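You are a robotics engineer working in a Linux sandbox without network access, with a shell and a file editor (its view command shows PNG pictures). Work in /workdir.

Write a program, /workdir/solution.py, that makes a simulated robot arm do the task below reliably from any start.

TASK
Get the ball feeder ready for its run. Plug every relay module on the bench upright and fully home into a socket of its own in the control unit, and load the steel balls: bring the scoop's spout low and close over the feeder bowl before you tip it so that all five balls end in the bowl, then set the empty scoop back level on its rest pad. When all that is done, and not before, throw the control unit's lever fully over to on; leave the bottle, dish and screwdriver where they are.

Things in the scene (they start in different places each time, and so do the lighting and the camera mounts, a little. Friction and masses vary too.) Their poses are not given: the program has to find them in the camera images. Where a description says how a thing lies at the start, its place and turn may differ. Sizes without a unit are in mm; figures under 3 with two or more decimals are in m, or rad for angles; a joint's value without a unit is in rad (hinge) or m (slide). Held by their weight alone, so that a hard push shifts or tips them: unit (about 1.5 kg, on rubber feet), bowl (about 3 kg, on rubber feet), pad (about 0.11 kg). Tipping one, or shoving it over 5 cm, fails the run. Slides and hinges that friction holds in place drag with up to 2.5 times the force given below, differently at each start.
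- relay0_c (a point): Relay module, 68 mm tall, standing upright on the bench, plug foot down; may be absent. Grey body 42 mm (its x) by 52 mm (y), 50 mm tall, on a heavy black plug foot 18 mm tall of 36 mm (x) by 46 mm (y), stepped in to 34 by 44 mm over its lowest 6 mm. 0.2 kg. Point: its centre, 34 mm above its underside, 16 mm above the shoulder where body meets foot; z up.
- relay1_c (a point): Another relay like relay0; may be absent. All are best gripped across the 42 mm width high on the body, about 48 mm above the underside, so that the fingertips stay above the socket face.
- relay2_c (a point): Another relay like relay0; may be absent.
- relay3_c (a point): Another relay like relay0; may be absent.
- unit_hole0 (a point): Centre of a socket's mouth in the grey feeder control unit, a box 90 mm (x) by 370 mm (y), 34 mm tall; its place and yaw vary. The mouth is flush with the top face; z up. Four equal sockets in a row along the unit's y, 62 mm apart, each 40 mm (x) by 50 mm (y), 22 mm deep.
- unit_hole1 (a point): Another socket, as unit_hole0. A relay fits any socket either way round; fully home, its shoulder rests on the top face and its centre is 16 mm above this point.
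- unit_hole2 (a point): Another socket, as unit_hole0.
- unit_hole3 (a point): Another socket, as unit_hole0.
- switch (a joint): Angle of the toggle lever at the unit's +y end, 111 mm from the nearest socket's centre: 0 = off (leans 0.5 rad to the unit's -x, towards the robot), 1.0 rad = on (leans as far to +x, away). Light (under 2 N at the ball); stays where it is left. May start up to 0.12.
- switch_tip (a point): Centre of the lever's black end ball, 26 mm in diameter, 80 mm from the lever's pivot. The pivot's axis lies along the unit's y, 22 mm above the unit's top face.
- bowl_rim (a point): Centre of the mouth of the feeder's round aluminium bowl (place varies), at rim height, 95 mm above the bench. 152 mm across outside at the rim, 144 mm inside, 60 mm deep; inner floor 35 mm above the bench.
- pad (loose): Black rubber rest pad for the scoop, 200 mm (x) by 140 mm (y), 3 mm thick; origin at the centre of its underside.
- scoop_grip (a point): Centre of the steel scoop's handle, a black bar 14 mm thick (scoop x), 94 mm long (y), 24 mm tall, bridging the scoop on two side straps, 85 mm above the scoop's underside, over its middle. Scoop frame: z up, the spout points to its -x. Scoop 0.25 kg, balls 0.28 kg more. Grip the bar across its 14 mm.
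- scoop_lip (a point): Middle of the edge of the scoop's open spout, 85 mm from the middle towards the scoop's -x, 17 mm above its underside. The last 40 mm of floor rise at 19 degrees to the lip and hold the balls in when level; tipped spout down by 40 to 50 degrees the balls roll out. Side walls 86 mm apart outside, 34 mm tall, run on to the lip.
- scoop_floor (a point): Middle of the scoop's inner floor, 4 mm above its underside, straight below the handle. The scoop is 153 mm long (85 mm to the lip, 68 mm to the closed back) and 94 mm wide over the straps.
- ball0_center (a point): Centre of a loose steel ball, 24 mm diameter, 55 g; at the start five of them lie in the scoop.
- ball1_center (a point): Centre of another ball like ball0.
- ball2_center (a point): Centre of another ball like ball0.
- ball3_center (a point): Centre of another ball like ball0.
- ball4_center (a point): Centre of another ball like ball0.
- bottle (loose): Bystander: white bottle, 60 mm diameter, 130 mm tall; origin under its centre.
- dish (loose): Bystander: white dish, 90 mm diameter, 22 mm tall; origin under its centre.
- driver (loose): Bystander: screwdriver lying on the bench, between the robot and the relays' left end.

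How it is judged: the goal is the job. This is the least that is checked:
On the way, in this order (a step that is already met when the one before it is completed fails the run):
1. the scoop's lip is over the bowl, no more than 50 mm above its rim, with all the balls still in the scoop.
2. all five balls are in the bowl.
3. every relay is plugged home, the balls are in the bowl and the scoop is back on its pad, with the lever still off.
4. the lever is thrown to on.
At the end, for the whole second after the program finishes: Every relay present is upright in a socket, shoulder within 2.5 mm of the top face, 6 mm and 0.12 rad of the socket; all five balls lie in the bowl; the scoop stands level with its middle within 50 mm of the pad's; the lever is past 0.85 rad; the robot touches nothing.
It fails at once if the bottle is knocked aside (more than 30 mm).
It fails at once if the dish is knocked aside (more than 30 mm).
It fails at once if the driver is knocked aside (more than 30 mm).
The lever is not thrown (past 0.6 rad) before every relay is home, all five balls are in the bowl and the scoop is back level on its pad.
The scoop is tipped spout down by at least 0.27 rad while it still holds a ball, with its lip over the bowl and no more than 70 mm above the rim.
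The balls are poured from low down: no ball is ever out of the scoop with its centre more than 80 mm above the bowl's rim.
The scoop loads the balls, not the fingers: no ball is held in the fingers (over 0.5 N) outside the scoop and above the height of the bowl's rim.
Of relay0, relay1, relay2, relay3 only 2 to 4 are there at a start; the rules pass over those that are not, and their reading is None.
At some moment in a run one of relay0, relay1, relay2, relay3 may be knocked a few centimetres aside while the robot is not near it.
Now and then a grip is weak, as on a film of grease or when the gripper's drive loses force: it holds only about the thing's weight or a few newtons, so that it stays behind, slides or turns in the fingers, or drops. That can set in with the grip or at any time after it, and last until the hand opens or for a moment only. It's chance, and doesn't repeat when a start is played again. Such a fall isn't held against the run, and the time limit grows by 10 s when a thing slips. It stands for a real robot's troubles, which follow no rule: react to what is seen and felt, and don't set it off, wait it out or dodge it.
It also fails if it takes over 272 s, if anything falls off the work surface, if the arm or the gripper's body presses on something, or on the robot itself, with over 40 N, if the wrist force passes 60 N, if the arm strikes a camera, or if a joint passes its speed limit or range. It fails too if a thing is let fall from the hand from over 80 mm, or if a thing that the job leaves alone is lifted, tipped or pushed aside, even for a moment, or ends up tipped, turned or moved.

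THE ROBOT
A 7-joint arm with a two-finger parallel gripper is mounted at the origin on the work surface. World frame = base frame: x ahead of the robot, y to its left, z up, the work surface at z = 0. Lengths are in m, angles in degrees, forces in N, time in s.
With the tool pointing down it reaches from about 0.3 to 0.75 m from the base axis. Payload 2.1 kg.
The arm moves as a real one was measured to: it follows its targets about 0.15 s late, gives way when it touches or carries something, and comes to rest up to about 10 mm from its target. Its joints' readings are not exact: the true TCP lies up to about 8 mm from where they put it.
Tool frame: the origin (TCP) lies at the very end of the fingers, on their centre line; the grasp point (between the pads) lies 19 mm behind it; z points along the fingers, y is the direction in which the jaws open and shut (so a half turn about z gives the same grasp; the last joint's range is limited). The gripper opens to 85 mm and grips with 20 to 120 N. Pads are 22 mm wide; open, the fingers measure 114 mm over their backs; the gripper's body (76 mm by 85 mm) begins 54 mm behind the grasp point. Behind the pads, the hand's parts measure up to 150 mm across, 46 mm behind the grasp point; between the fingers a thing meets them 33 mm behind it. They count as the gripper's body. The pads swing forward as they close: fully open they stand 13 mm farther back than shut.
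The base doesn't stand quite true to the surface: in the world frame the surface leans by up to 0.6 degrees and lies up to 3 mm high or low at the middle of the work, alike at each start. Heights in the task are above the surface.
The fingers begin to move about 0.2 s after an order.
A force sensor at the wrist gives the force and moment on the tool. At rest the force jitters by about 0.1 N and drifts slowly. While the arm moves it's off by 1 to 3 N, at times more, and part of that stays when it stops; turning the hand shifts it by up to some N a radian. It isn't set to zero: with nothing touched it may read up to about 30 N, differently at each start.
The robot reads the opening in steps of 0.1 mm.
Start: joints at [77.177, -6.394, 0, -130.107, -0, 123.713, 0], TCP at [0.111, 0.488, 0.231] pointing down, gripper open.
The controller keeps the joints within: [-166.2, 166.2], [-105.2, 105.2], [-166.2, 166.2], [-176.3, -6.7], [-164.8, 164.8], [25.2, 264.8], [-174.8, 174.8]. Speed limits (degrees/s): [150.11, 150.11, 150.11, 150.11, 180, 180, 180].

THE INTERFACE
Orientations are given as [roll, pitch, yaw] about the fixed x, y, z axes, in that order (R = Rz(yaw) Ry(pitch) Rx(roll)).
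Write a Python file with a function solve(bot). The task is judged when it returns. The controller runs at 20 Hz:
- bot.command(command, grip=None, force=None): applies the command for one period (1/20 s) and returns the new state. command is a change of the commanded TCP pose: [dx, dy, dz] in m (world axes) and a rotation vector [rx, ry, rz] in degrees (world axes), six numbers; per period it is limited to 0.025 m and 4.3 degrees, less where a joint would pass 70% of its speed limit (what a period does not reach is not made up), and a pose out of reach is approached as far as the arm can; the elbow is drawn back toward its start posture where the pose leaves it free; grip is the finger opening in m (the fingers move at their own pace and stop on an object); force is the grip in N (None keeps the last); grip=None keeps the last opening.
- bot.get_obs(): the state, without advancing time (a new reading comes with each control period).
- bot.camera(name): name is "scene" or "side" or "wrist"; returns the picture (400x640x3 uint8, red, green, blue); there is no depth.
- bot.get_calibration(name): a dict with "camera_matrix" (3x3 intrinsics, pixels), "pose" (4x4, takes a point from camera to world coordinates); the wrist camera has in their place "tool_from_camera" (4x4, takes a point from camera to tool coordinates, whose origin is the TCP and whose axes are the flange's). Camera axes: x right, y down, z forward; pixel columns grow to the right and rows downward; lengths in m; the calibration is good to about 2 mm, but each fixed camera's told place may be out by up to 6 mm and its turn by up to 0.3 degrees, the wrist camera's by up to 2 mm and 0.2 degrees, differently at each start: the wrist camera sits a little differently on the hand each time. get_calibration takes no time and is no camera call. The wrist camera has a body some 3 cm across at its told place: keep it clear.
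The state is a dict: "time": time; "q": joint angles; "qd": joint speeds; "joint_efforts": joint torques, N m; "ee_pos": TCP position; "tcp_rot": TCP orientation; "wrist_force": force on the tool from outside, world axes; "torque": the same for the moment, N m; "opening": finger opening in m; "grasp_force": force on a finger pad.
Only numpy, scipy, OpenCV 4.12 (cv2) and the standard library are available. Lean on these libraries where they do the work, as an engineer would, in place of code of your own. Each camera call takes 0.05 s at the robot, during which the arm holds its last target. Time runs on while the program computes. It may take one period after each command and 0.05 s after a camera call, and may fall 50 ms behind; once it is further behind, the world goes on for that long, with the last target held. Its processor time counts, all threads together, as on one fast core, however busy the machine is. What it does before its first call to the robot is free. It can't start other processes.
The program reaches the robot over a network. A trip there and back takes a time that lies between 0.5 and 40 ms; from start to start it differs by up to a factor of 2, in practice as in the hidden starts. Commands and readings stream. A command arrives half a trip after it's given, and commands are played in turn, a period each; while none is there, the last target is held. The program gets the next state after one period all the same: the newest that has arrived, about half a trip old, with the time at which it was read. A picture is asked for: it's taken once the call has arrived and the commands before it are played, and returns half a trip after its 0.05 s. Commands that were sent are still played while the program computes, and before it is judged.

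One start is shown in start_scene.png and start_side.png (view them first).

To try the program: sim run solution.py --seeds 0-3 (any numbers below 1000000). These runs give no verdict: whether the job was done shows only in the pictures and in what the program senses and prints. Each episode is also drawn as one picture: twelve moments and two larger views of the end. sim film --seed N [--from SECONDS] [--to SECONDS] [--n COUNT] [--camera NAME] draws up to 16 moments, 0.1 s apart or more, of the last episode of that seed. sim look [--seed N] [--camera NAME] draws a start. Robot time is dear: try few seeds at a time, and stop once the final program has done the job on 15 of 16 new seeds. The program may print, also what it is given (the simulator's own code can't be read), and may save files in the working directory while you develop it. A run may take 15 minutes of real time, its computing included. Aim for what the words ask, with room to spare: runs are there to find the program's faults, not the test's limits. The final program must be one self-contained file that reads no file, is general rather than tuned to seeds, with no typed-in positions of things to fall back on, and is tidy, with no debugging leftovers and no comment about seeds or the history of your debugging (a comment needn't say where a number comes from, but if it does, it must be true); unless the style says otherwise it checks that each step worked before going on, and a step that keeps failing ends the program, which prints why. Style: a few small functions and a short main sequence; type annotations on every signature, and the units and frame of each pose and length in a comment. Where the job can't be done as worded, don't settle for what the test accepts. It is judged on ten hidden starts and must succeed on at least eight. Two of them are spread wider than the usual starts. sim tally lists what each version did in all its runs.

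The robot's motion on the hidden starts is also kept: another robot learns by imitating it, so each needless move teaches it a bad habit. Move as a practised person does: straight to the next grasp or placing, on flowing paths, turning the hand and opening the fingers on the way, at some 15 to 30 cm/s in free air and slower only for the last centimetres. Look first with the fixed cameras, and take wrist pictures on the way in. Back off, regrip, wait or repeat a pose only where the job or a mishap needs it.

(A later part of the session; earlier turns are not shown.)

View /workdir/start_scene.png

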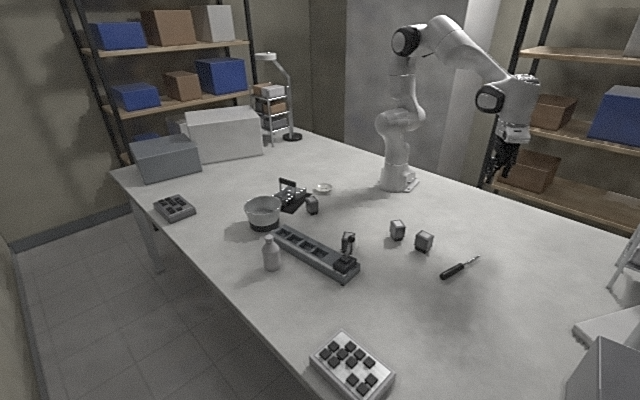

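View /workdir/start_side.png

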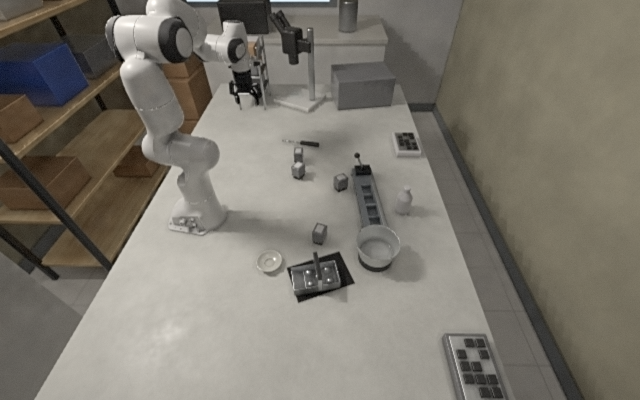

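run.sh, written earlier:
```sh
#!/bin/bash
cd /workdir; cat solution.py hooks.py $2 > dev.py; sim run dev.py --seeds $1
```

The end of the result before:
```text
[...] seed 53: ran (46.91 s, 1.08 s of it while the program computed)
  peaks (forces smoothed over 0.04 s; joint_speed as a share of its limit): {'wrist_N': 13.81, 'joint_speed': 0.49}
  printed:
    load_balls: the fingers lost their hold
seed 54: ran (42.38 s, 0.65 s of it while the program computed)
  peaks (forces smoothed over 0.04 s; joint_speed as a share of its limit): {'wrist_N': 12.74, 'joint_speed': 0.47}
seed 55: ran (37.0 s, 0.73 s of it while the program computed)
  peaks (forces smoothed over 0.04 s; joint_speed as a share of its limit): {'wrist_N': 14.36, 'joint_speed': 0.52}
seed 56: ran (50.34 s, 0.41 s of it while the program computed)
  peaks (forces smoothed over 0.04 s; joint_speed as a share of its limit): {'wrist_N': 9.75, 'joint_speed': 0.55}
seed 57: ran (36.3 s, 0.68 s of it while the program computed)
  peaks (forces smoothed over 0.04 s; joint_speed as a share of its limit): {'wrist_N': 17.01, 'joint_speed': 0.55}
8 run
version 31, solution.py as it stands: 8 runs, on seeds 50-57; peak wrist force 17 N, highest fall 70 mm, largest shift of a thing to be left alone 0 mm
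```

```bash
cd /workdir && sim run solution.py --seeds 58-65 | grep -v drawn; sim tally | tail -1; cat > ends.py <<'E'
import cv2,glob,sys,os,numpy as np
T=[]
for s in range(int(sys.argv[1]),int(sys.argv[2])+1):
    im=cv2.imread(max(glob.glob(f'pics/film_*_{s}.png'),key=os.path.getmtime))
    a=cv2.resize(im[675:,:600],(400,300)); b=cv2.resize(im[780:1110,760:1060],(545,600),interpolation=cv2.INTER_CUBIC)
    b[:150,:200]=cv2.resize(a,(200,150),interpolation=cv2.INTER_AREA); cv2.putText(b,str(s),(210,30),0,1,(0,255,255),2); T.append(b)
cv2.imwrite(sys.argv[3],np.vstack([np.hstack(T[i:i+4]) for i in range(0,len(T),4)]))
E
python ends.py 50 57 a.png; python ends.py 58 65 b.png
```

View /workdir/a.png

View /workdir/b.png

```text
seed 58: ran (43.15 s, 0.68 s of it while the program computed)
  peaks (forces smoothed over 0.04 s; joint_speed as a share of its limit): {'wrist_N': 12.53, 'joint_speed': 0.5}
  printed:
    load_balls: the fingers lost their hold
    load_balls: the fingers lost their hold
seed 59: ran (42.3 s, 0.43 s of it while the program computed)
  peaks (forces smoothed over 0.04 s; joint_speed as a share of its limit): {'wrist_N': 13.51, 'joint_speed': 0.52}
seed 60: ran (38.41 s, 0.59 s of it while the program computed)
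  peaks (forces smoothed over 0.04 s; joint_speed as a share of its limit): {'wrist_N': 11.42, 'joint_speed': 0.47}
seed 61: ran (36.53 s, 0.36 s of it while the program computed)
  peaks (forces smoothed over 0.04 s; joint_speed as a share of its limit): {'wrist_N': 13.5, 'joint_speed': 0.49}
seed 62: ran (50.43 s, 0.39 s of it while the program computed)
  peaks (forces smoothed over 0.04 s; joint_speed as a share of its limit): {'wrist_N': 12.46, 'joint_speed': 0.6}
seed 63: ran (36.43 s, 0.57 s of it while the program computed)
  peaks (forces smoothed over 0.04 s; joint_speed as a share of its limit): {'wrist_N': 12.16, 'joint_speed': 0.49}
seed 64: ran (44.02 s, 0.54 s of it while the program computed)
  peaks (forces smoothed over 0.04 s; joint_speed as a share of its limit): {'wrist_N': 8.03, 'joint_speed': 0.44}
seed 65: ran (35.97 s, 0.5 s of it while the program computed)
  peaks (forces smoothed over 0.04 s; joint_speed as a share of its limit): {'wrist_N': 13.11, 'joint_speed': 0.47}
8 run
version 31, solution.py as it stands: 16 runs, on seeds 50-65; peak wrist force 17 N, highest fall 72 mm, largest shift of a thing to be left alone 0 mm
```

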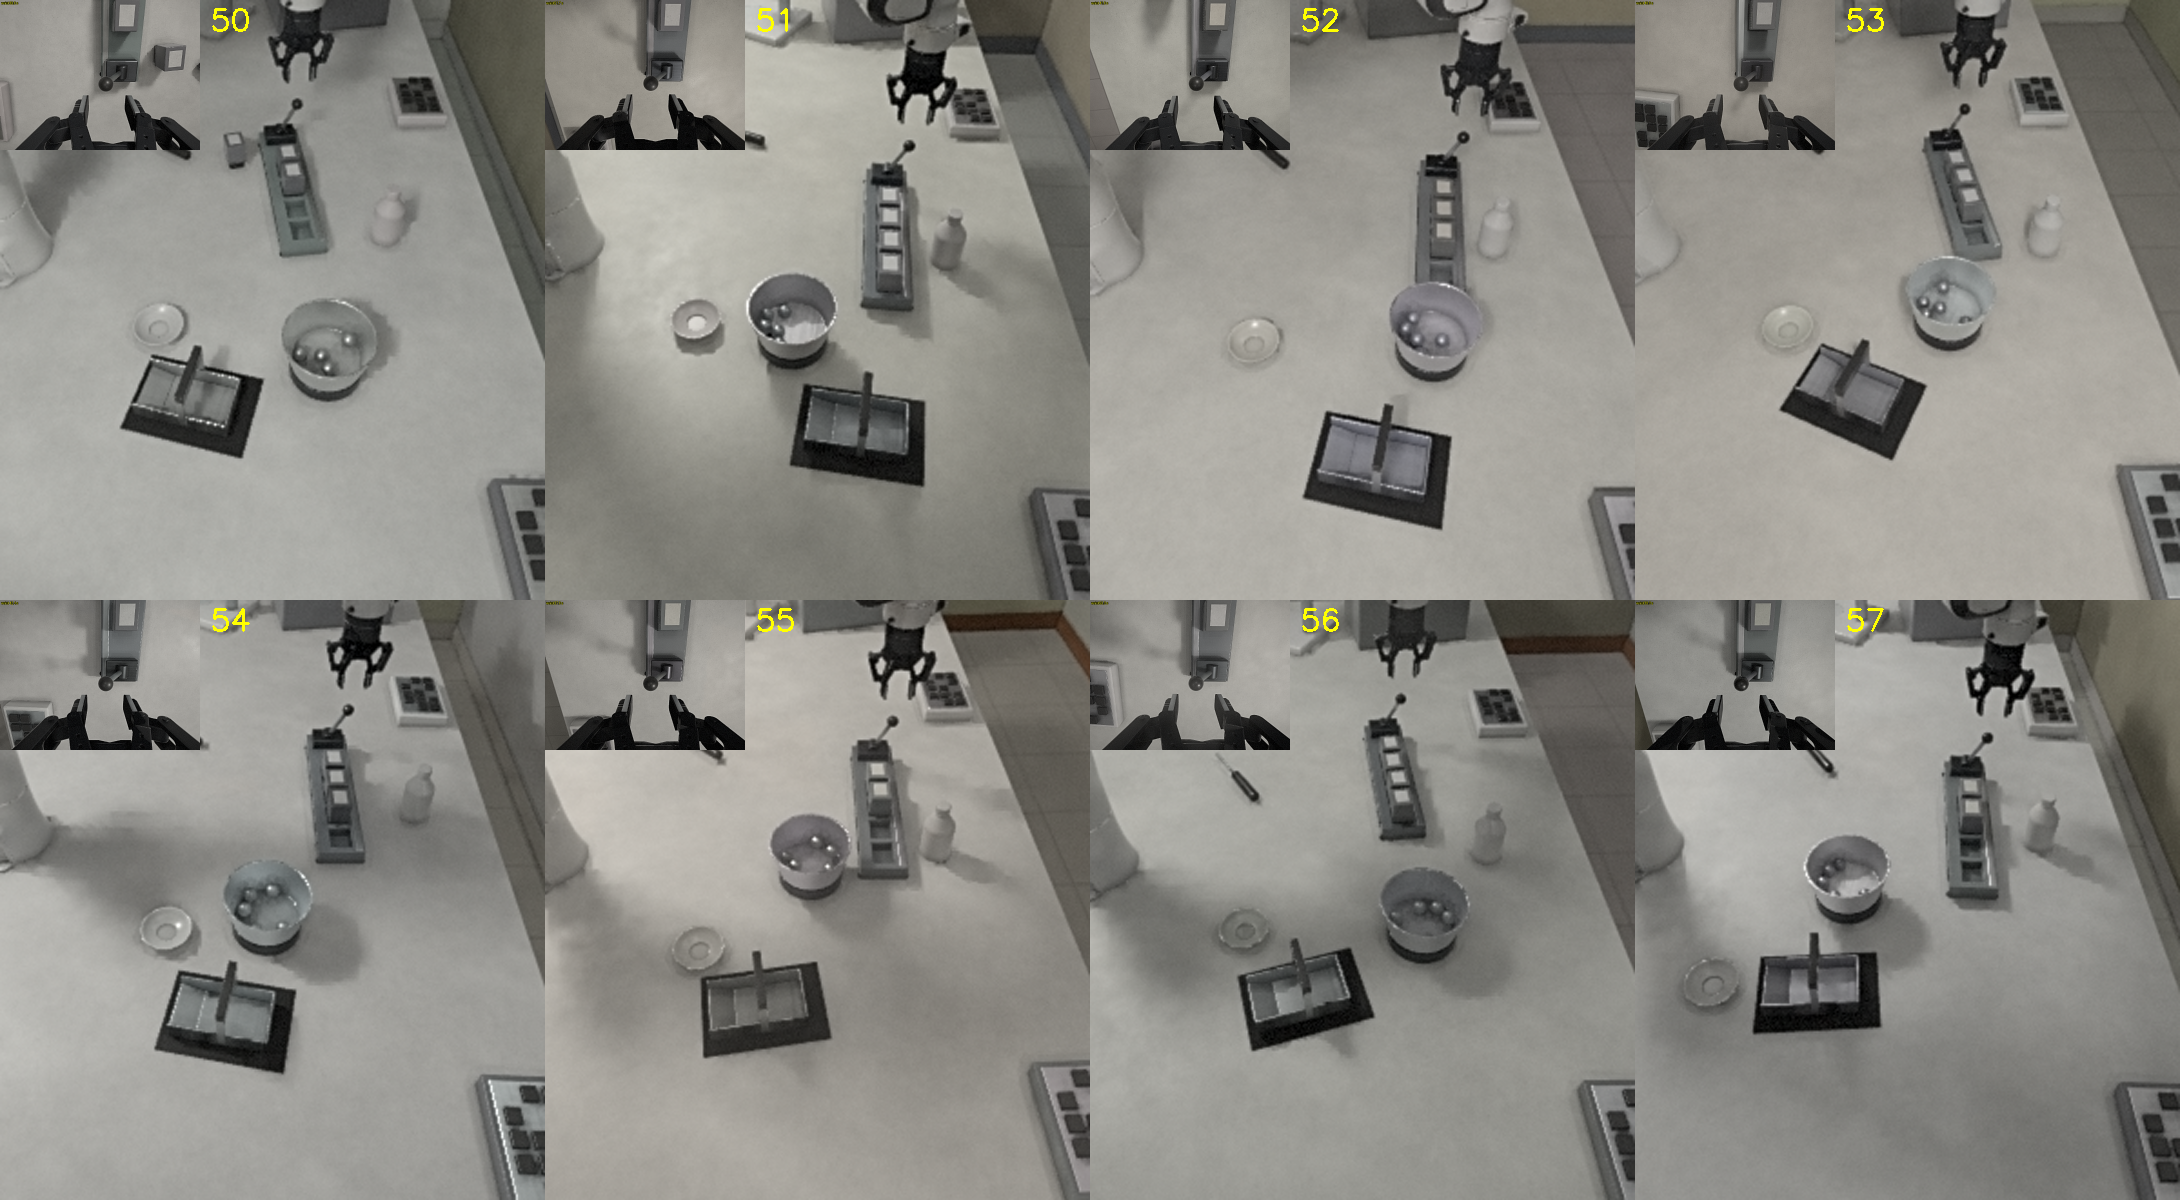

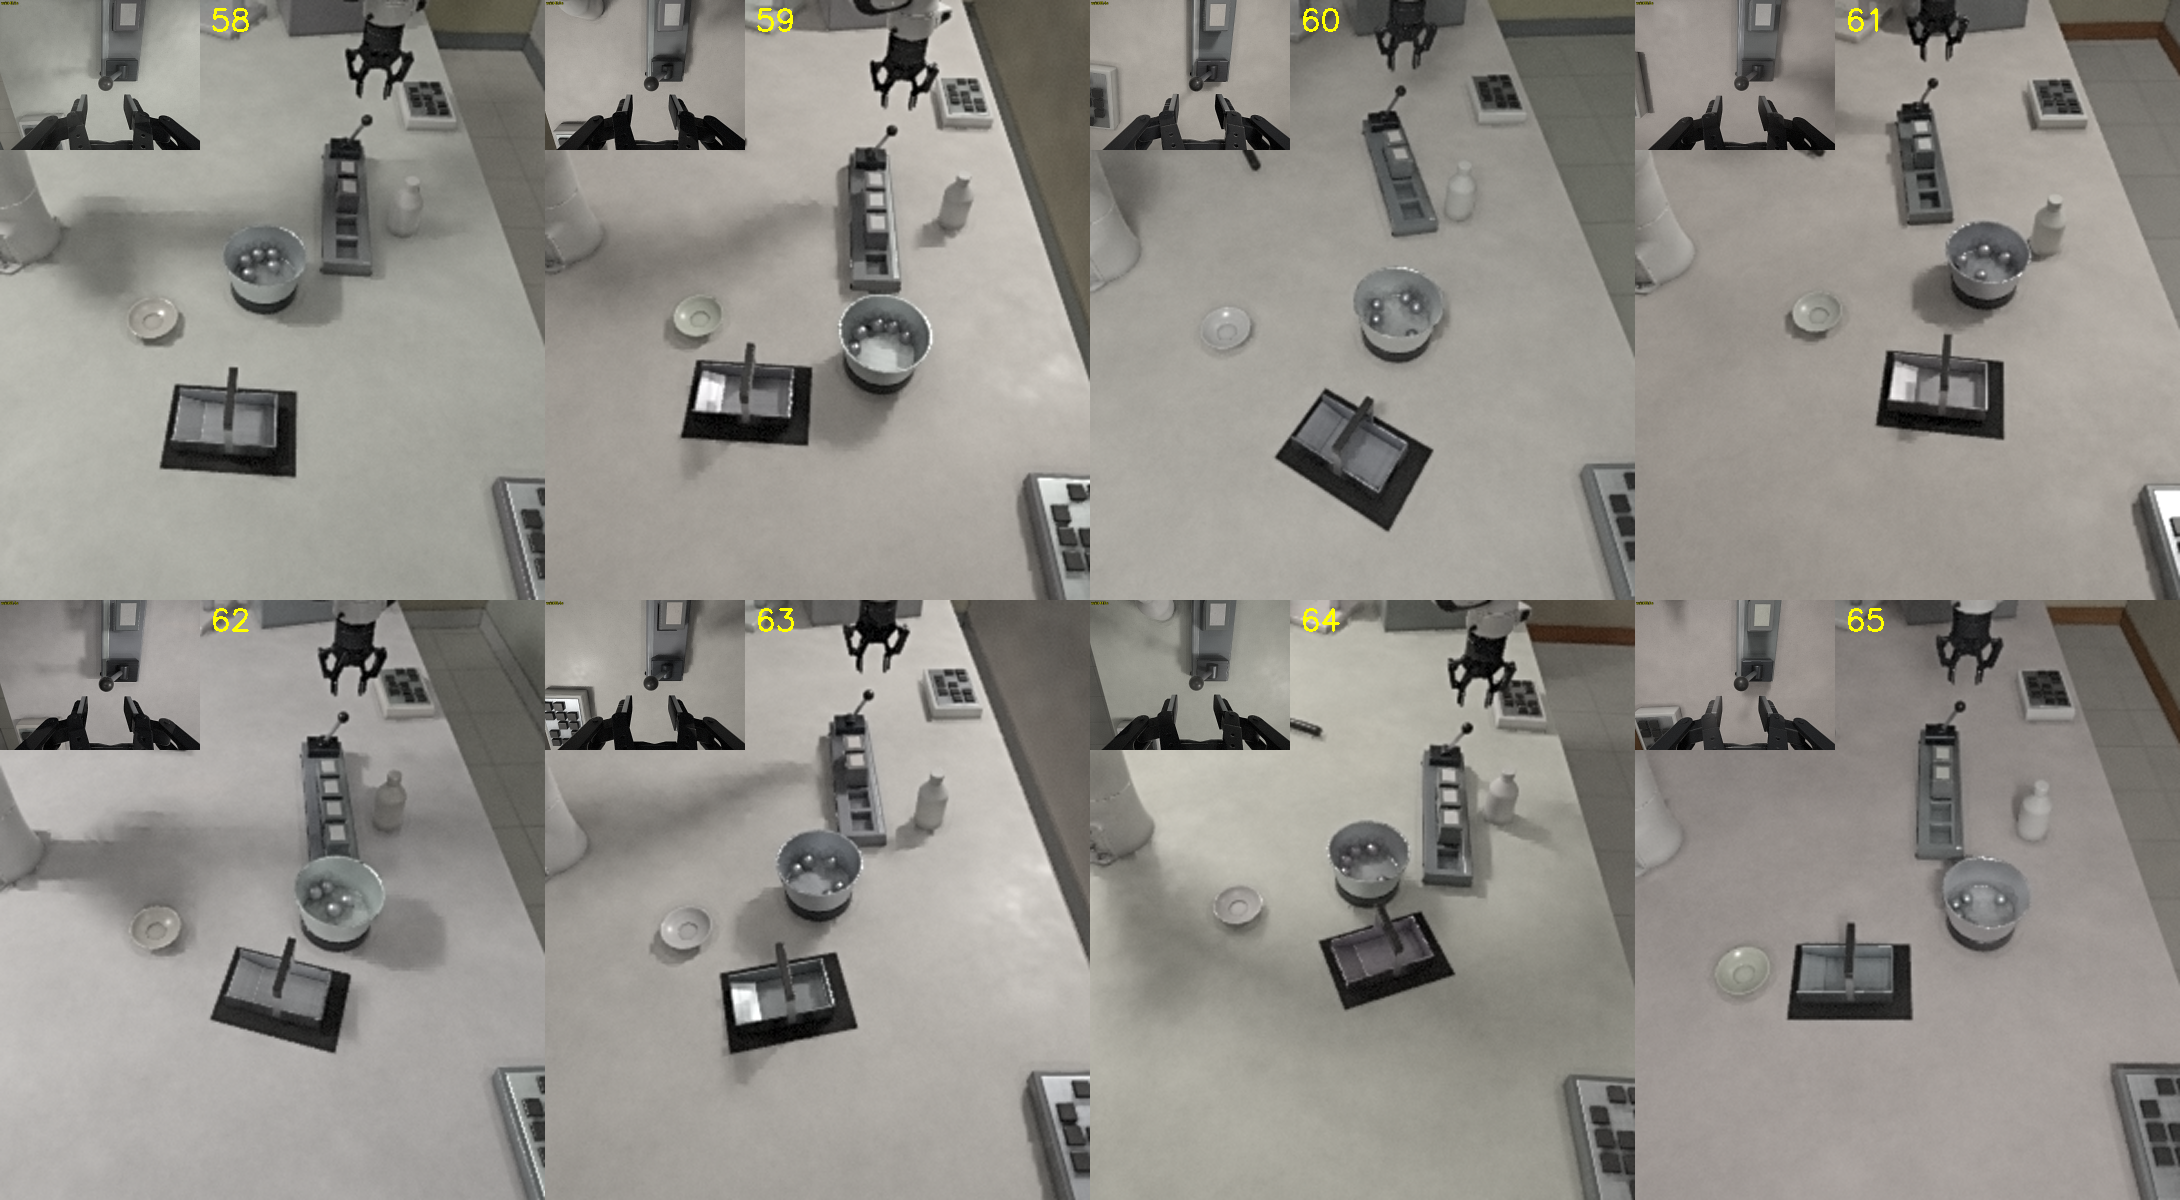

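```bash
cd /workdir && cat > inj_look.py <<'E'
def plug_relays(r,s): raise Failure('test end')
E
./run.sh 50 inj_look.py | grep -v drawn; python - <<'E'
import cv2,glob,os,numpy as np
T=[]
for s in list(range(40,48))+list(range(50,66)):
    fs=sorted(glob.glob(f'pics/film_*_{s}.png'),key=lambda f:int(f.split('_')[1]))
    f=[x for x in fs if '_66_' in x][0] if s<48 else fs[0]
    b=cv2.resize(cv2.imread(f)[780:980,760:1020],(325,250),interpolation=cv2.INTER_CUBIC); cv2.putText(b,str(s),(5,240),0,.8,(0,255,255),2); T.append(b)
cv2.imwrite('a.png',np.vstack([np.hstack(T[i:i+6]) for i in range(0,len(T),6)]))
E
```

View /workdir/a.png

```text
seed 50: ran (2.18 s, 0.78 s of it while the program computed)
  peaks (forces smoothed over 0.04 s; joint_speed as a share of its limit): {'wrist_N': 0.04, 'joint_speed': 0.0}
  printed:
    0.10 find_relays 2
    Stopped: test end.
    saved data/r_27226345.pkl
1 run
```

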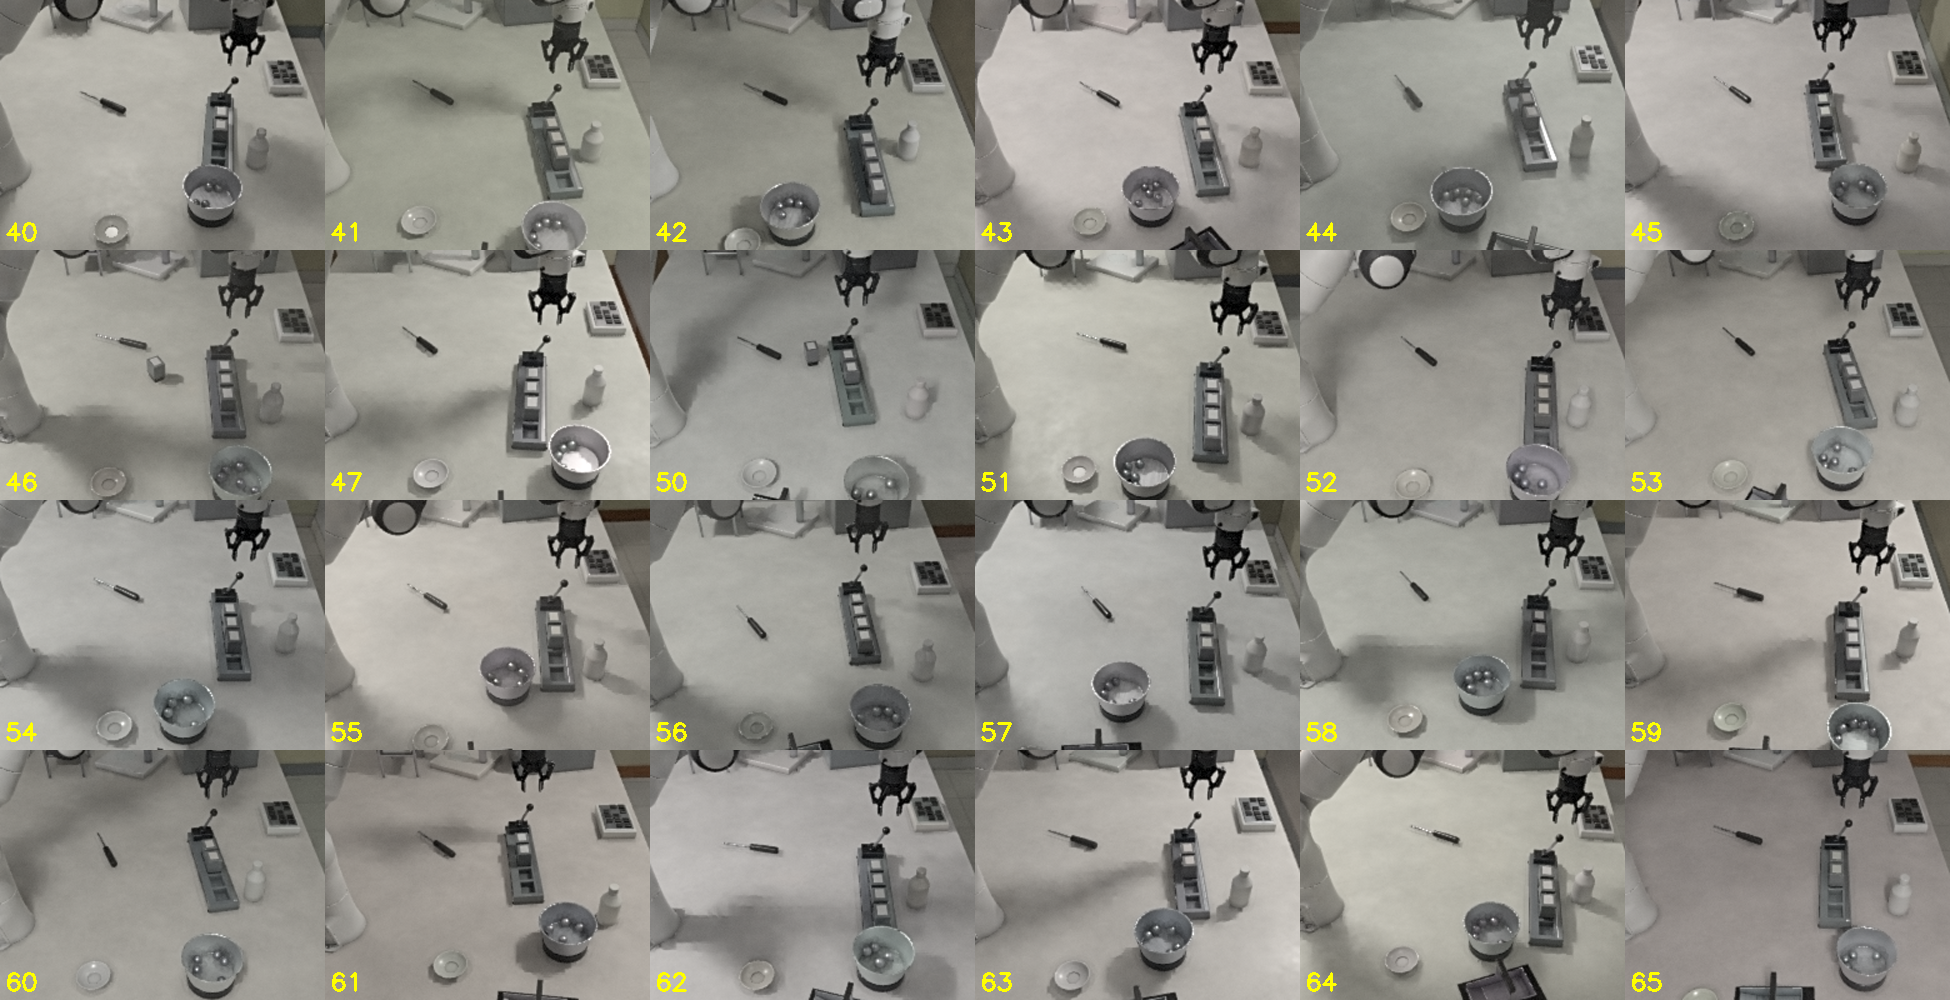

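```bash
cd /workdir && (./run.sh 40-47 inj_look.py; ./run.sh 51-65 inj_look.py) | grep "^seed.*ran\|find_relays\|saved" | paste - - - | awk '{print $2,$(NF-2),$NF}' | tee looks.txt; cat > t17.py <<'E'
from show import *
import solution as S
np.set_printoptions(precision=2,suppress=True,linewidth=200)
class R:
    def __init__(s,V): s.V=V
    def look(s,n): return s.V[n=='scene']
F=[l.split() for l in open('looks.txt')]+[['50:','2','data/r_27226345.pkl']]
ob=S.Grid.best; o2=S.both; T=[]
for sd,n,f in F:
    vs=load(f)['views'][:2]; V=[view(v) for v in vs]; A=[]; E=[]
    def bb(sc): E[:]=[x.max() for x in sc]; return o2(sc)
    def b(g,s):
        r=ob(g,s)
        if g.cell==.003: A.append(np.r_[r[2],E,r[1]])
        return r
    S.Grid.best=b; S.both=bb; sc=S.survey(R(V)); print(sd,n,*[a for a in A if .36<a[0]<.56])
    if sd in('46:','50:'):
        for v,W in zip(vs,V):
            im=v['pic'].copy()
            for a in A:
                u=W.project(np.r_[a[3:],.034]); cv2.circle(im,tuple(u.astype(int).tolist()),1,(255,0,0) if a[0]<.48 else (0,255,0),-1)
            T.append(cv2.resize(im[100:300,200:500],None,fx=3,fy=3,interpolation=cv2.INTER_CUBIC))
sheet(T,2)
E
python t17.py
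```

View /workdir/v.png

```text
40: 2 data/r_27259202.pkl
41: 3 data/r_27257848.pkl
42: 4 data/r_27258775.pkl
43: 2 data/r_27260292.pkl
44: 2 data/r_27274703.pkl
45: 2 data/r_27277517.pkl
46: 3 data/r_27275932.pkl
47: 3 data/r_27277169.pkl
51: 4 data/r_27292626.pkl
52: 3 data/r_27292162.pkl
53: 3 data/r_27292460.pkl
54: 3 data/r_27292130.pkl
55: 2 data/r_27306720.pkl
56: 4 data/r_27306826.pkl
57: 2 data/r_27305784.pkl
58: 2 data/r_27304409.pkl
59: 3 data/r_27316455.pkl
60: 2 data/r_27317057.pkl
61: 2 data/r_27318407.pkl
62: 4 data/r_27319281.pkl
63: 2 data/r_27328113.pkl
64: 3 data/r_27328037.pkl
65: 2 data/r_27329328.pkl
40: 2
41: 3 [0.55 0.54 0.57 0.55 0.13]
42: 4 [ 0.53  0.58  0.66  0.5  -0.01] [0.49 0.33 0.73 0.33 0.28]
43: 2 [0.51 0.66 0.48 0.52 0.2 ]
44: 2 [0.43 0.42 0.44 0.26 0.27]
45: 2
46: 3 [0.39 0.49 0.4  0.39 0.22]
47: 3 [0.36 0.35 0.38 0.24 0.32]
51: 4 [ 0.54  0.55  0.64  0.48 -0.05]
52: 3
53: 3
54: 3
55: 2
56: 4
57: 2
58: 2
59: 3 [0.49 0.63 0.6  0.44 0.  ]
60: 2
61: 2 [ 0.56  0.64  0.5   0.49 -0.13]
62: 4
63: 2
64: 3
65: 2
50: 2 [0.44 0.6  0.33 0.43 0.28]
```

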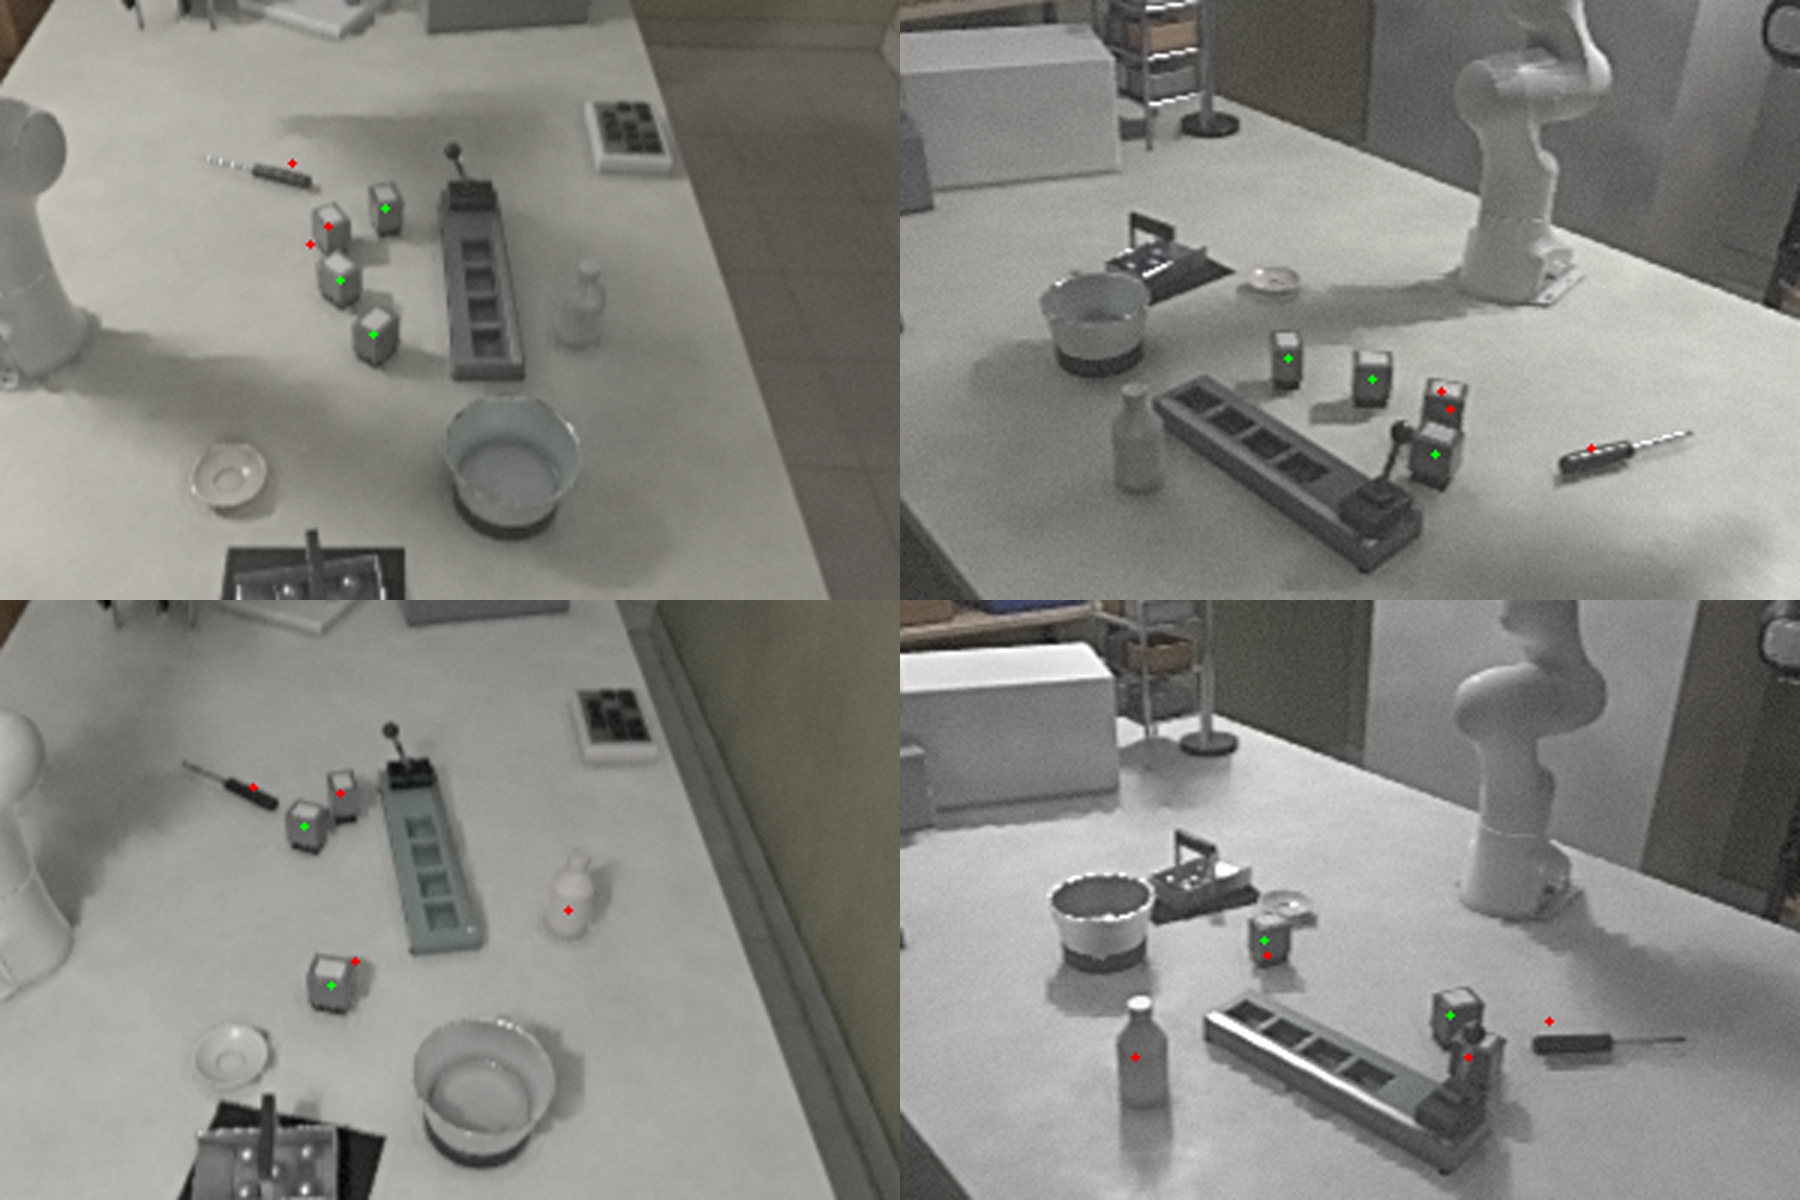

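```bash
cd /workdir && cat > t18.py <<'E'
from t8 import *
import solution as S, pickle,os
from solution import *
np.set_printoptions(precision=2,suppress=True,linewidth=200)
class R:
    def __init__(s,V): s.V=V
    def look(s,n): return s.V[n=='scene']
if not os.path.exists('cands.pkl'):
    ob=Grid.best; C=[]
    for f,vs in starts():
        V=[view(v) for v in vs]; A=[]
        def b(g,s):
            r=ob(g,s)
            if g.cell==.003: A.append(r)
            return r
        Grid.best=b; S.survey(R(V)); Grid.best=ob; C.append((f,vs,A))
    pickle.dump(C,open('cands.pkl','wb'))
C=pickle.load(open('cands.pkl','rb'))
TOP=np.vstack([rectangle(26,34,68,1,4),rectangle(42,52,68,-1,12)[:0]])
yaws=np.radians(np.arange(0,180,15)); O=[]
for f,vs,A in C:
    V=[view(v) for v in vs]
    for l,xy,s in A:
        g=Grid.about(xy,.012,.003)
        e=[edge_scores(v,TOP,g,yaws) for v in V]
        true=s>.48 or (f[-12:-4] in('27275932','27226345') and s>.38)
        O.append((true,s,e[0].max(),e[1].max(),both(e).max(),*xy))
O=np.array(O); T=O[O[:,0]>0]; F=O[O[:,0]==0]; print(len(C),len(T),len(F))
for k in (4,): print(T[np.argsort(T[:,k])[:8]]); print(F[np.argsort(-F[:,k])[:8]])
c=lambda X:X[:,1]+X[:,4]
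print('sum');print(T[np.argsort(c(T))[:5]]); print(F[np.argsort(-c(F))[:5]])
E
python t18.py
```

```text
57 163 179
[[1.   0.58 0.19 0.21 0.1  0.33 0.31]
 [1.   0.57 0.36 0.12 0.18 0.55 0.12]
 [1.   0.44 0.42 0.12 0.19 0.43 0.28]
 [1.   0.59 0.4  0.36 0.23 0.4  0.29]
 [1.   0.65 0.34 0.34 0.23 0.43 0.1 ]
 [1.   0.66 0.34 0.46 0.24 0.44 0.34]
 [1.   0.69 0.41 0.37 0.25 0.45 0.18]
 [1.   0.54 0.45 0.36 0.25 0.45 0.09]]
[[ 0.    0.45  0.52  0.54  0.46  0.43  0.07]
 [ 0.    0.46  0.34  0.58  0.45  0.35  0.41]
 [ 0.    0.32  0.27  0.2   0.23  0.38 -0.22]
 [ 0.    0.24  0.19  0.26  0.22  0.48  0.  ]
 [ 0.    0.26  0.19  0.27  0.22  0.7  -0.06]
 [ 0.    0.27  0.41  0.05  0.21  0.82 -0.58]
 [ 0.    0.28  0.33  0.11  0.2   0.34 -0.26]
 [ 0.    0.27  0.13  0.27  0.2   0.72  0.01]]
sum
[[1.   0.44 0.42 0.12 0.19 0.43 0.28]
 [1.   0.58 0.19 0.21 0.1  0.33 0.31]
 [1.   0.57 0.36 0.12 0.18 0.55 0.12]
 [1.   0.54 0.45 0.36 0.25 0.45 0.09]
 [1.   0.51 0.37 0.41 0.29 0.52 0.2 ]]
[[ 0.    0.45  0.52  0.54  0.46  0.43  0.07]
 [ 0.    0.46  0.34  0.58  0.45  0.35  0.41]
 [ 0.    0.32  0.27  0.2   0.23  0.38 -0.22]
 [ 0.    0.44  0.2   0.03  0.1   0.24  0.31]
 [ 0.    0.34  0.17  0.37  0.19  0.45  0.12]]
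```

```bash
cd /workdir && cat > t19.py <<'E'
exec(open('t18.py').read().split("TOP=")[0])
T=[]
for f,vs,A in C:
    for l,xy,s in A:
        if .345<s<.5:
            ims=[]
            for v in vs:
                u=view(v).project(np.r_[xy,.034]).astype(int); ims.append(cv2.resize(cv2.getRectSubPix(v['pic'],(56,56),tuple(u.astype(float))),None,fx=3,fy=3,interpolation=cv2.INTER_CUBIC))
            im=np.hstack(ims); cv2.putText(im,'%s %.2f'%(f[-12:-4],s),(2,14),0,.5,(255,255,0),1); T.append((s,im))
sheet([t[1] for t in sorted(T,key=lambda t:t[0])],5)
E
python t19.py
```

View /workdir/v.png

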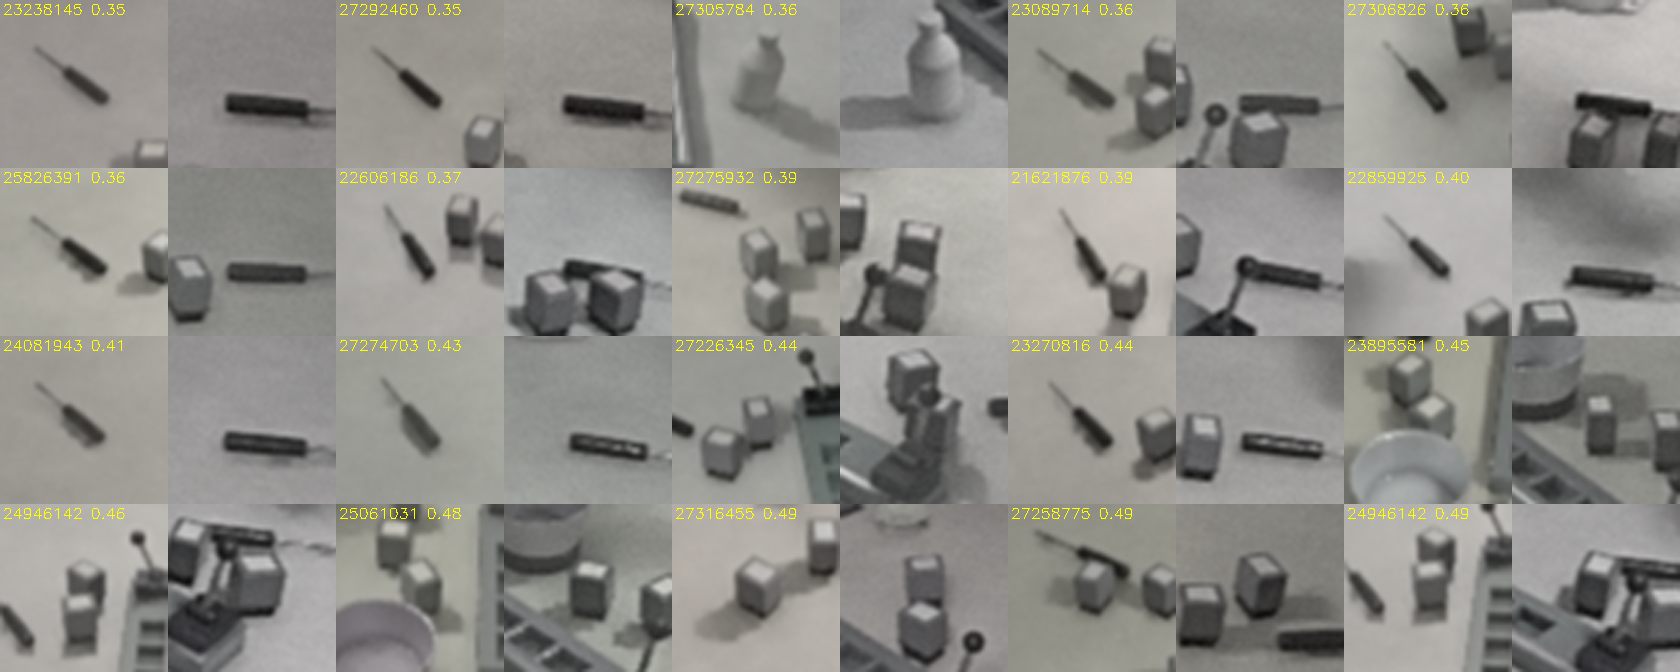

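```bash
cd /workdir && cat > t20.py <<'E'
exec(open('t18.py').read().split("TOP=")[0])
def top_scores(view,grid,yaws,part,dil,sig,w,floor):
    def detail(image): return cv2.GaussianBlur(image,(0,0),.6)-w*cv2.GaussianBlur(image,(0,0),sig/grid.cell)
    half=int(.12/grid.cell); centre=np.r_[grid.corner+grid.cell*grid.shape/2,RELAY_TOP]
    sprites=[relay_sprite(view.camera[:3,3],pose((*centre[:2],0),y),centre,half,grid.cell) for y in yaws]
    mask=cv2.circle(np.zeros(sprites[0].shape,'u1'),(half,half),int(dil/grid.cell),1,-1)
    j,i,columns,rows=cv2.boundingRect(mask); mask=mask[i:i+rows,j:j+columns].astype('f4')
    m=10
    plan=detail(view.plan(grid.corner+(np.array([i,j])-half-m)*grid.cell,grid.shape+(rows-1+2*m,columns-1+2*m),centre[2],grid.cell))[m:-m,m:-m].copy(); plan-=plan.mean()
    mean,square=(cv2.matchTemplate(p,mask,cv2.TM_CCORR)/mask.sum() for p in (plan,plan**2))
    spread=np.sqrt((square-mean**2+floor**2)*mask.sum()); sc=[]
    for s in sprites:
        s=detail(s)[i:i+rows,j:j+columns]; s=(s-s[mask>0].mean())*mask
        sc.append(cv2.matchTemplate(plan,s/np.linalg.norm(s),cv2.TM_CCORR)/spread)
    return np.array(sc)
yaws=np.radians(np.arange(0,180,15))
VV=[[view(v) for v in vs] for f,vs,A in C]
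for P in [(0,.024,.01,.8,.05),(0,.03,.01,.8,.05),(0,.036,.01,.8,.05),(0,.045,.01,.8,.05),(0,.03,.01,0,.05),(0,.036,.01,0,.05),(0,.036,.01,.8,.02)]:
  O=[]
  for (f,vs,A),V in zip(C,VV):
    for l,xy,s in A:
        g=Grid.about(xy,.012,.003); e=[top_scores(v,g,yaws,*P) for v in V]
        true=s>.445 or (f[-12:-4] in('27275932','27226345') and s>.38)
        O.append((true,s,e[0].max(),e[1].max(),both(e).max()))
  O=np.array(O); T=O[O[:,0]>0]; F=O[O[:,0]==0]
  for nm,c in (('top',lambda X:X[:,4]),('mean',lambda X:(X[:,1]+X[:,4])/2),('mx',lambda X:(X[:,1]+X[:,2:4].max(1))/2)):
    print(P,nm,np.sort(c(T))[:5],np.sort(c(F))[::-1][:5])
E
python t20.py
```

```text
(0, 0.024, 0.01, 0.8, 0.05) top [0.21 0.34 0.4  0.45 0.48] [0.41 0.41 0.4  0.39 0.39]
(0, 0.024, 0.01, 0.8, 0.05) mean [0.39 0.42 0.45 0.51 0.51] [0.36 0.35 0.35 0.34 0.34]
(0, 0.024, 0.01, 0.8, 0.05) mx [0.55 0.56 0.58 0.59 0.6 ] [0.5  0.48 0.45 0.45 0.45]
(0, 0.03, 0.01, 0.8, 0.05) top [0.23 0.37 0.37 0.46 0.48] [0.42 0.41 0.4  0.39 0.39]
(0, 0.03, 0.01, 0.8, 0.05) mean [0.4  0.4  0.47 0.51 0.51] [0.36 0.35 0.35 0.35 0.34]
(0, 0.03, 0.01, 0.8, 0.05) mx [0.52 0.56 0.57 0.57 0.58] [0.49 0.49 0.48 0.46 0.46]
(0, 0.036, 0.01, 0.8, 0.05) top [0.27 0.35 0.41 0.44 0.47] [0.44 0.39 0.39 0.38 0.38]
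(0, 0.036, 0.01, 0.8, 0.05) mean [0.4  0.43 0.49 0.5  0.5 ] [0.36 0.35 0.35 0.34 0.34]
(0, 0.036, 0.01, 0.8, 0.05) mx [0.54 0.56 0.56 0.56 0.57] [0.5  0.48 0.47 0.46 0.46]
(0, 0.045, 0.01, 0.8, 0.05) top [0.37 0.39 0.39 0.41 0.41] [0.42 0.42 0.42 0.38 0.38]
(0, 0.045, 0.01, 0.8, 0.05) mean [0.41 0.43 0.44 0.47 0.48] [0.38 0.34 0.34 0.34 0.34]
(0, 0.045, 0.01, 0.8, 0.05) mx [0.47 0.48 0.49 0.49 0.54] [0.53 0.46 0.44 0.44 0.43]
(0, 0.03, 0.01, 0, 0.05) top [0.33 0.43 0.54 0.55 0.56] [0.63 0.61 0.52 0.5  0.5 ]
(0, 0.03, 0.01, 0, 0.05) mean [0.44 0.46 0.52 0.56 0.57] [0.44 0.43 0.41 0.41 0.4 ]
(0, 0.03, 0.01, 0, 0.05) mx [0.53 0.58 0.6  0.61 0.61] [0.52 0.52 0.51 0.5  0.5 ]
(0, 0.036, 0.01, 0, 0.05) top [0.45 0.47 0.5  0.52 0.53] [0.66 0.63 0.56 0.56 0.55]
(0, 0.036, 0.01, 0, 0.05) mean [0.45 0.49 0.51 0.53 0.54] [0.45 0.45 0.44 0.41 0.41]
(0, 0.036, 0.01, 0, 0.05) mx [0.57 0.57 0.57 0.59 0.6 ] [0.54 0.52 0.51 0.5  0.5 ]
(0, 0.036, 0.01, 0.8, 0.02) top [0.3  0.39 0.47 0.48 0.51] [0.51 0.47 0.46 0.44 0.44]
(0, 0.036, 0.01, 0.8, 0.02) mean [0.42 0.44 0.51 0.52 0.52] [0.39 0.38 0.37 0.37 0.37]
(0, 0.036, 0.01, 0.8, 0.02) mx [0.57 0.58 0.58 0.58 0.6 ] [0.52 0.49 0.49 0.47 0.47]
```

```bash
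cd /workdir && cat > t21.py <<'E'
exec(open('t18.py').read().split("TOP=")[0])
VV=[[view(v) for v in vs] for f,vs,A in C]
def feat(v,xy,r,z):
    g=Grid.about(xy,r,.002); p=v.plan(g.corner,g.shape,z,g.cell)[g.near(xy,r)]
    return p.std(), np.subtract(*np.percentile(p,(85,15)))
for r,z in ((.018,.068),(.022,.068),(.026,.068),(.03,.068),(.022,.075)):
  O=[]
  for (f,vs,A),V in zip(C,VV):
    for l,xy,s in A:
        true=s>.445 or (f[-12:-4] in('27275932','27226345') and s>.38)
        O.append((true,s,*np.min([feat(v,xy,r,z) for v in V],0),*xy))
  O=np.array(O); T=O[O[:,0]>0]; F=O[(O[:,0]==0)&(O[:,1]>.3)]
  print(r,z,len(F),'std',np.sort(T[:,2])[:4],np.sort(F[:,2])[::-1][:8],'pct',np.sort(T[:,3])[:4],np.sort(F[:,3])[::-1][:8])
  if r==.022 and z==.068: print(F[np.argsort(-F[:,3])[:10]]); print(T[np.argsort(T[:,1])[:6]]); print(F[np.argsort(-F[:,1])[:14]])
E
python t21.py
```

```text
0.018 0.068 57 std [0.01 0.04 0.04 0.04] [0.17 0.08 0.07 0.06 0.05 0.05 0.04 0.04] pct [0.03 0.08 0.08 0.08] [0.38 0.17 0.16 0.1  0.1  0.09 0.08 0.07]
0.022 0.068 57 std [0.02 0.05 0.06 0.06] [0.18 0.09 0.09 0.07 0.06 0.06 0.05 0.05] pct [0.04 0.11 0.11 0.12] [0.39 0.2  0.14 0.13 0.12 0.11 0.11 0.09]
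[[ 0.    0.3   0.18  0.39  0.56  0.24]
 [ 0.    0.36  0.09  0.2   0.79  0.04]
 [ 0.    0.34  0.07  0.14  0.45  0.12]
 [ 0.    0.32  0.06  0.13  0.74  0.06]
 [ 0.    0.3   0.06  0.12  0.76  0.01]
 [ 0.    0.3   0.05  0.11  0.76 -0.  ]
 [ 0.    0.32  0.09  0.11  0.38 -0.22]
 [ 0.    0.32  0.05  0.09  0.41  0.06]
 [ 0.    0.3   0.05  0.09  0.78  0.08]
 [ 0.    0.4   0.03  0.08  0.32  0.32]]
[[1.   0.39 0.08 0.17 0.39 0.22]
 [1.   0.44 0.11 0.27 0.43 0.28]
 [1.   0.45 0.18 0.44 0.43 0.07]
 [1.   0.46 0.14 0.31 0.35 0.41]
 [1.   0.48 0.12 0.26 0.48 0.08]
 [1.   0.49 0.13 0.24 0.44 0.  ]]
[[0.   0.44 0.01 0.02 0.24 0.31]
 [0.   0.43 0.01 0.02 0.26 0.27]
 [0.   0.41 0.01 0.01 0.3  0.34]
 [0.   0.4  0.03 0.08 0.32 0.32]
 [0.   0.39 0.01 0.03 0.29 0.33]
 [0.   0.37 0.01 0.03 0.32 0.28]
 [0.   0.36 0.01 0.02 0.24 0.32]
 [0.   0.36 0.01 0.02 0.28 0.21]
 [0.   0.36 0.01 0.01 0.29 0.32]
 [0.   0.36 0.09 0.2  0.79 0.04]
 [0.   0.35 0.01 0.02 0.31 0.33]
 [0.   0.35 0.01 0.02 0.32 0.34]
 [0.   0.34 0.07 0.14 0.45 0.12]
 [0.   0.34 0.01 0.02 0.24 0.31]]
0.026 0.068 57 std [0.04 0.06 0.07 0.07] [0.18 0.1  0.1  0.09 0.07 0.07 0.07 0.06] pct [0.05 0.11 0.14 0.14] [0.4  0.23 0.16 0.14 0.14 0.13 0.13 0.12]
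0.03 0.068 57 std [0.06 0.06 0.08 0.08] [0.19 0.12 0.11 0.11 0.1  0.09 0.07 0.07] pct [0.06 0.14 0.16 0.16] [0.4  0.25 0.19 0.19 0.18 0.17 0.16 0.13]
0.022 0.075 57 std [0.02 0.04 0.04 0.05] [0.16 0.1  0.08 0.07 0.06 0.05 0.05 0.04] pct [0.05 0.07 0.07 0.07] [0.33 0.23 0.16 0.15 0.11 0.09 0.09 0.07]
```

```bash
cd /workdir && python - <<'E'
exec(open('ed.py').read())
rep('''def find_relays(views: Sequence[View], scene: Scene) -> list[Array]:
    """Poses of the relays that stand on the bench, from the fixed cameras."""
''','''def top_contrast(view: View, xy: Array) -> float:
    """Spread of log brightness where the top of a relay at this world xy would show; bare bench has none."""
    grid = Grid.about(xy, 0.022, 0.002)
    return float(view.plan(grid.corner, grid.shape, RELAY_TOP, grid.cell)[grid.near(xy, 0.022)].std())


def find_relays(views: Sequence[View], scene: Scene) -> list[tuple[Array, bool]]:
    """Poses of what may be relays standing on the bench, from the fixed cameras, and whether each surely is one."""
''')
rep('''    yaws, found = np.radians(np.arange(0, 180, 15)), []
    for _ in range(6):
''','''    scores[:, ~grid.near((0, 0), REACH)] = 0
    yaws, found = np.radians(np.arange(0, 180, 15)), []
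    for _ in range(8):
''')
between("        if score > 0.48 or np.max(each)","# ---------------------------------------------------------------- the robot",'''        # A partly hidden relay scores no better than the screwdriver, but it shows a top.
        has_top = min(top_contrast(view, xy) for view in views) > 0.05
        sure = score > (0.42 if has_top else 0.48) or np.max(each) > 0.62
        if sure or (has_top and score > 0.33):
            found.append((pose((*xy, 0), yaws[layer]), bool(sure)))
    return found


''')
rep('''WRIST_REACH = ''','''REACH = 0.75  # largest distance of the downward TCP from the base axis
WRIST_REACH = ''')
rep('''def sight_relay(''','''def confirm_relay(robot: Robot, scene: Scene, guess: Array) -> bool:
    """Whether a wrist picture from well above shows a relay standing at the guess."""
    travel(robot, scene, down((guess[0, 3], guess[1, 3] + 0.04, 0.18), np.pi / 2))
    robot.settle(0.005)
    return locate(robot.look(), RELAY, guess, 0.025, np.pi / 2)[1] > 0.7


def sight_relay(''')
rep('''    scene.loose = find_relays(views, scene)
    if not scene.loose:
        raise Failure("cannot see any relay")
''','''    scene.loose = [relay for relay, sure in find_relays(views, scene) if sure or confirm_relay(robot, scene, relay)]
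    if not 2 <= len(scene.loose) <= len(SOCKET_Y):
        raise Failure(f"expected two to four relays but see {len(scene.loose)}")
''')
rep('''"""Find everything with the fixed cameras."""''','''"""Find everything with the fixed cameras; the wrist camera settles a doubt about a relay."""''')
save()
E
awk 'length>120' solution.py; cat > t22.py <<'E'
exec(open('t18.py').read().split("TOP=")[0])
import time
for f,vs,A in C:
    V=[view(v) for v in vs]; D=[]
    S.confirm_relay=lambda r,s,T:(D.append(T[:2,3]),True)[1]
    old=sum(s>.445 or (f[-12:-4] in('27275932','27226345') and s>.38) for l,xy,s in A)
    try: n=len(S.survey(R(V)).loose)
    except Failure as e: n=e
    if D or n!=old: print(f,'true',old,'found',n,'doubtful',D)
E
python t22.py
```

```text
data/r_22402403.pkl true 2 found 3 doubtful [array([0.45, 0.12])]
data/r_22844707.pkl true 2 found 3 doubtful [array([0.42, 0.3 ])]
data/r_24946142.pkl true 4 found expected two to four relays but see 5 doubtful [array([ 0.5 , -0.13])]
data/r_27275932.pkl true 4 found 4 doubtful [array([0.39, 0.22])]
```

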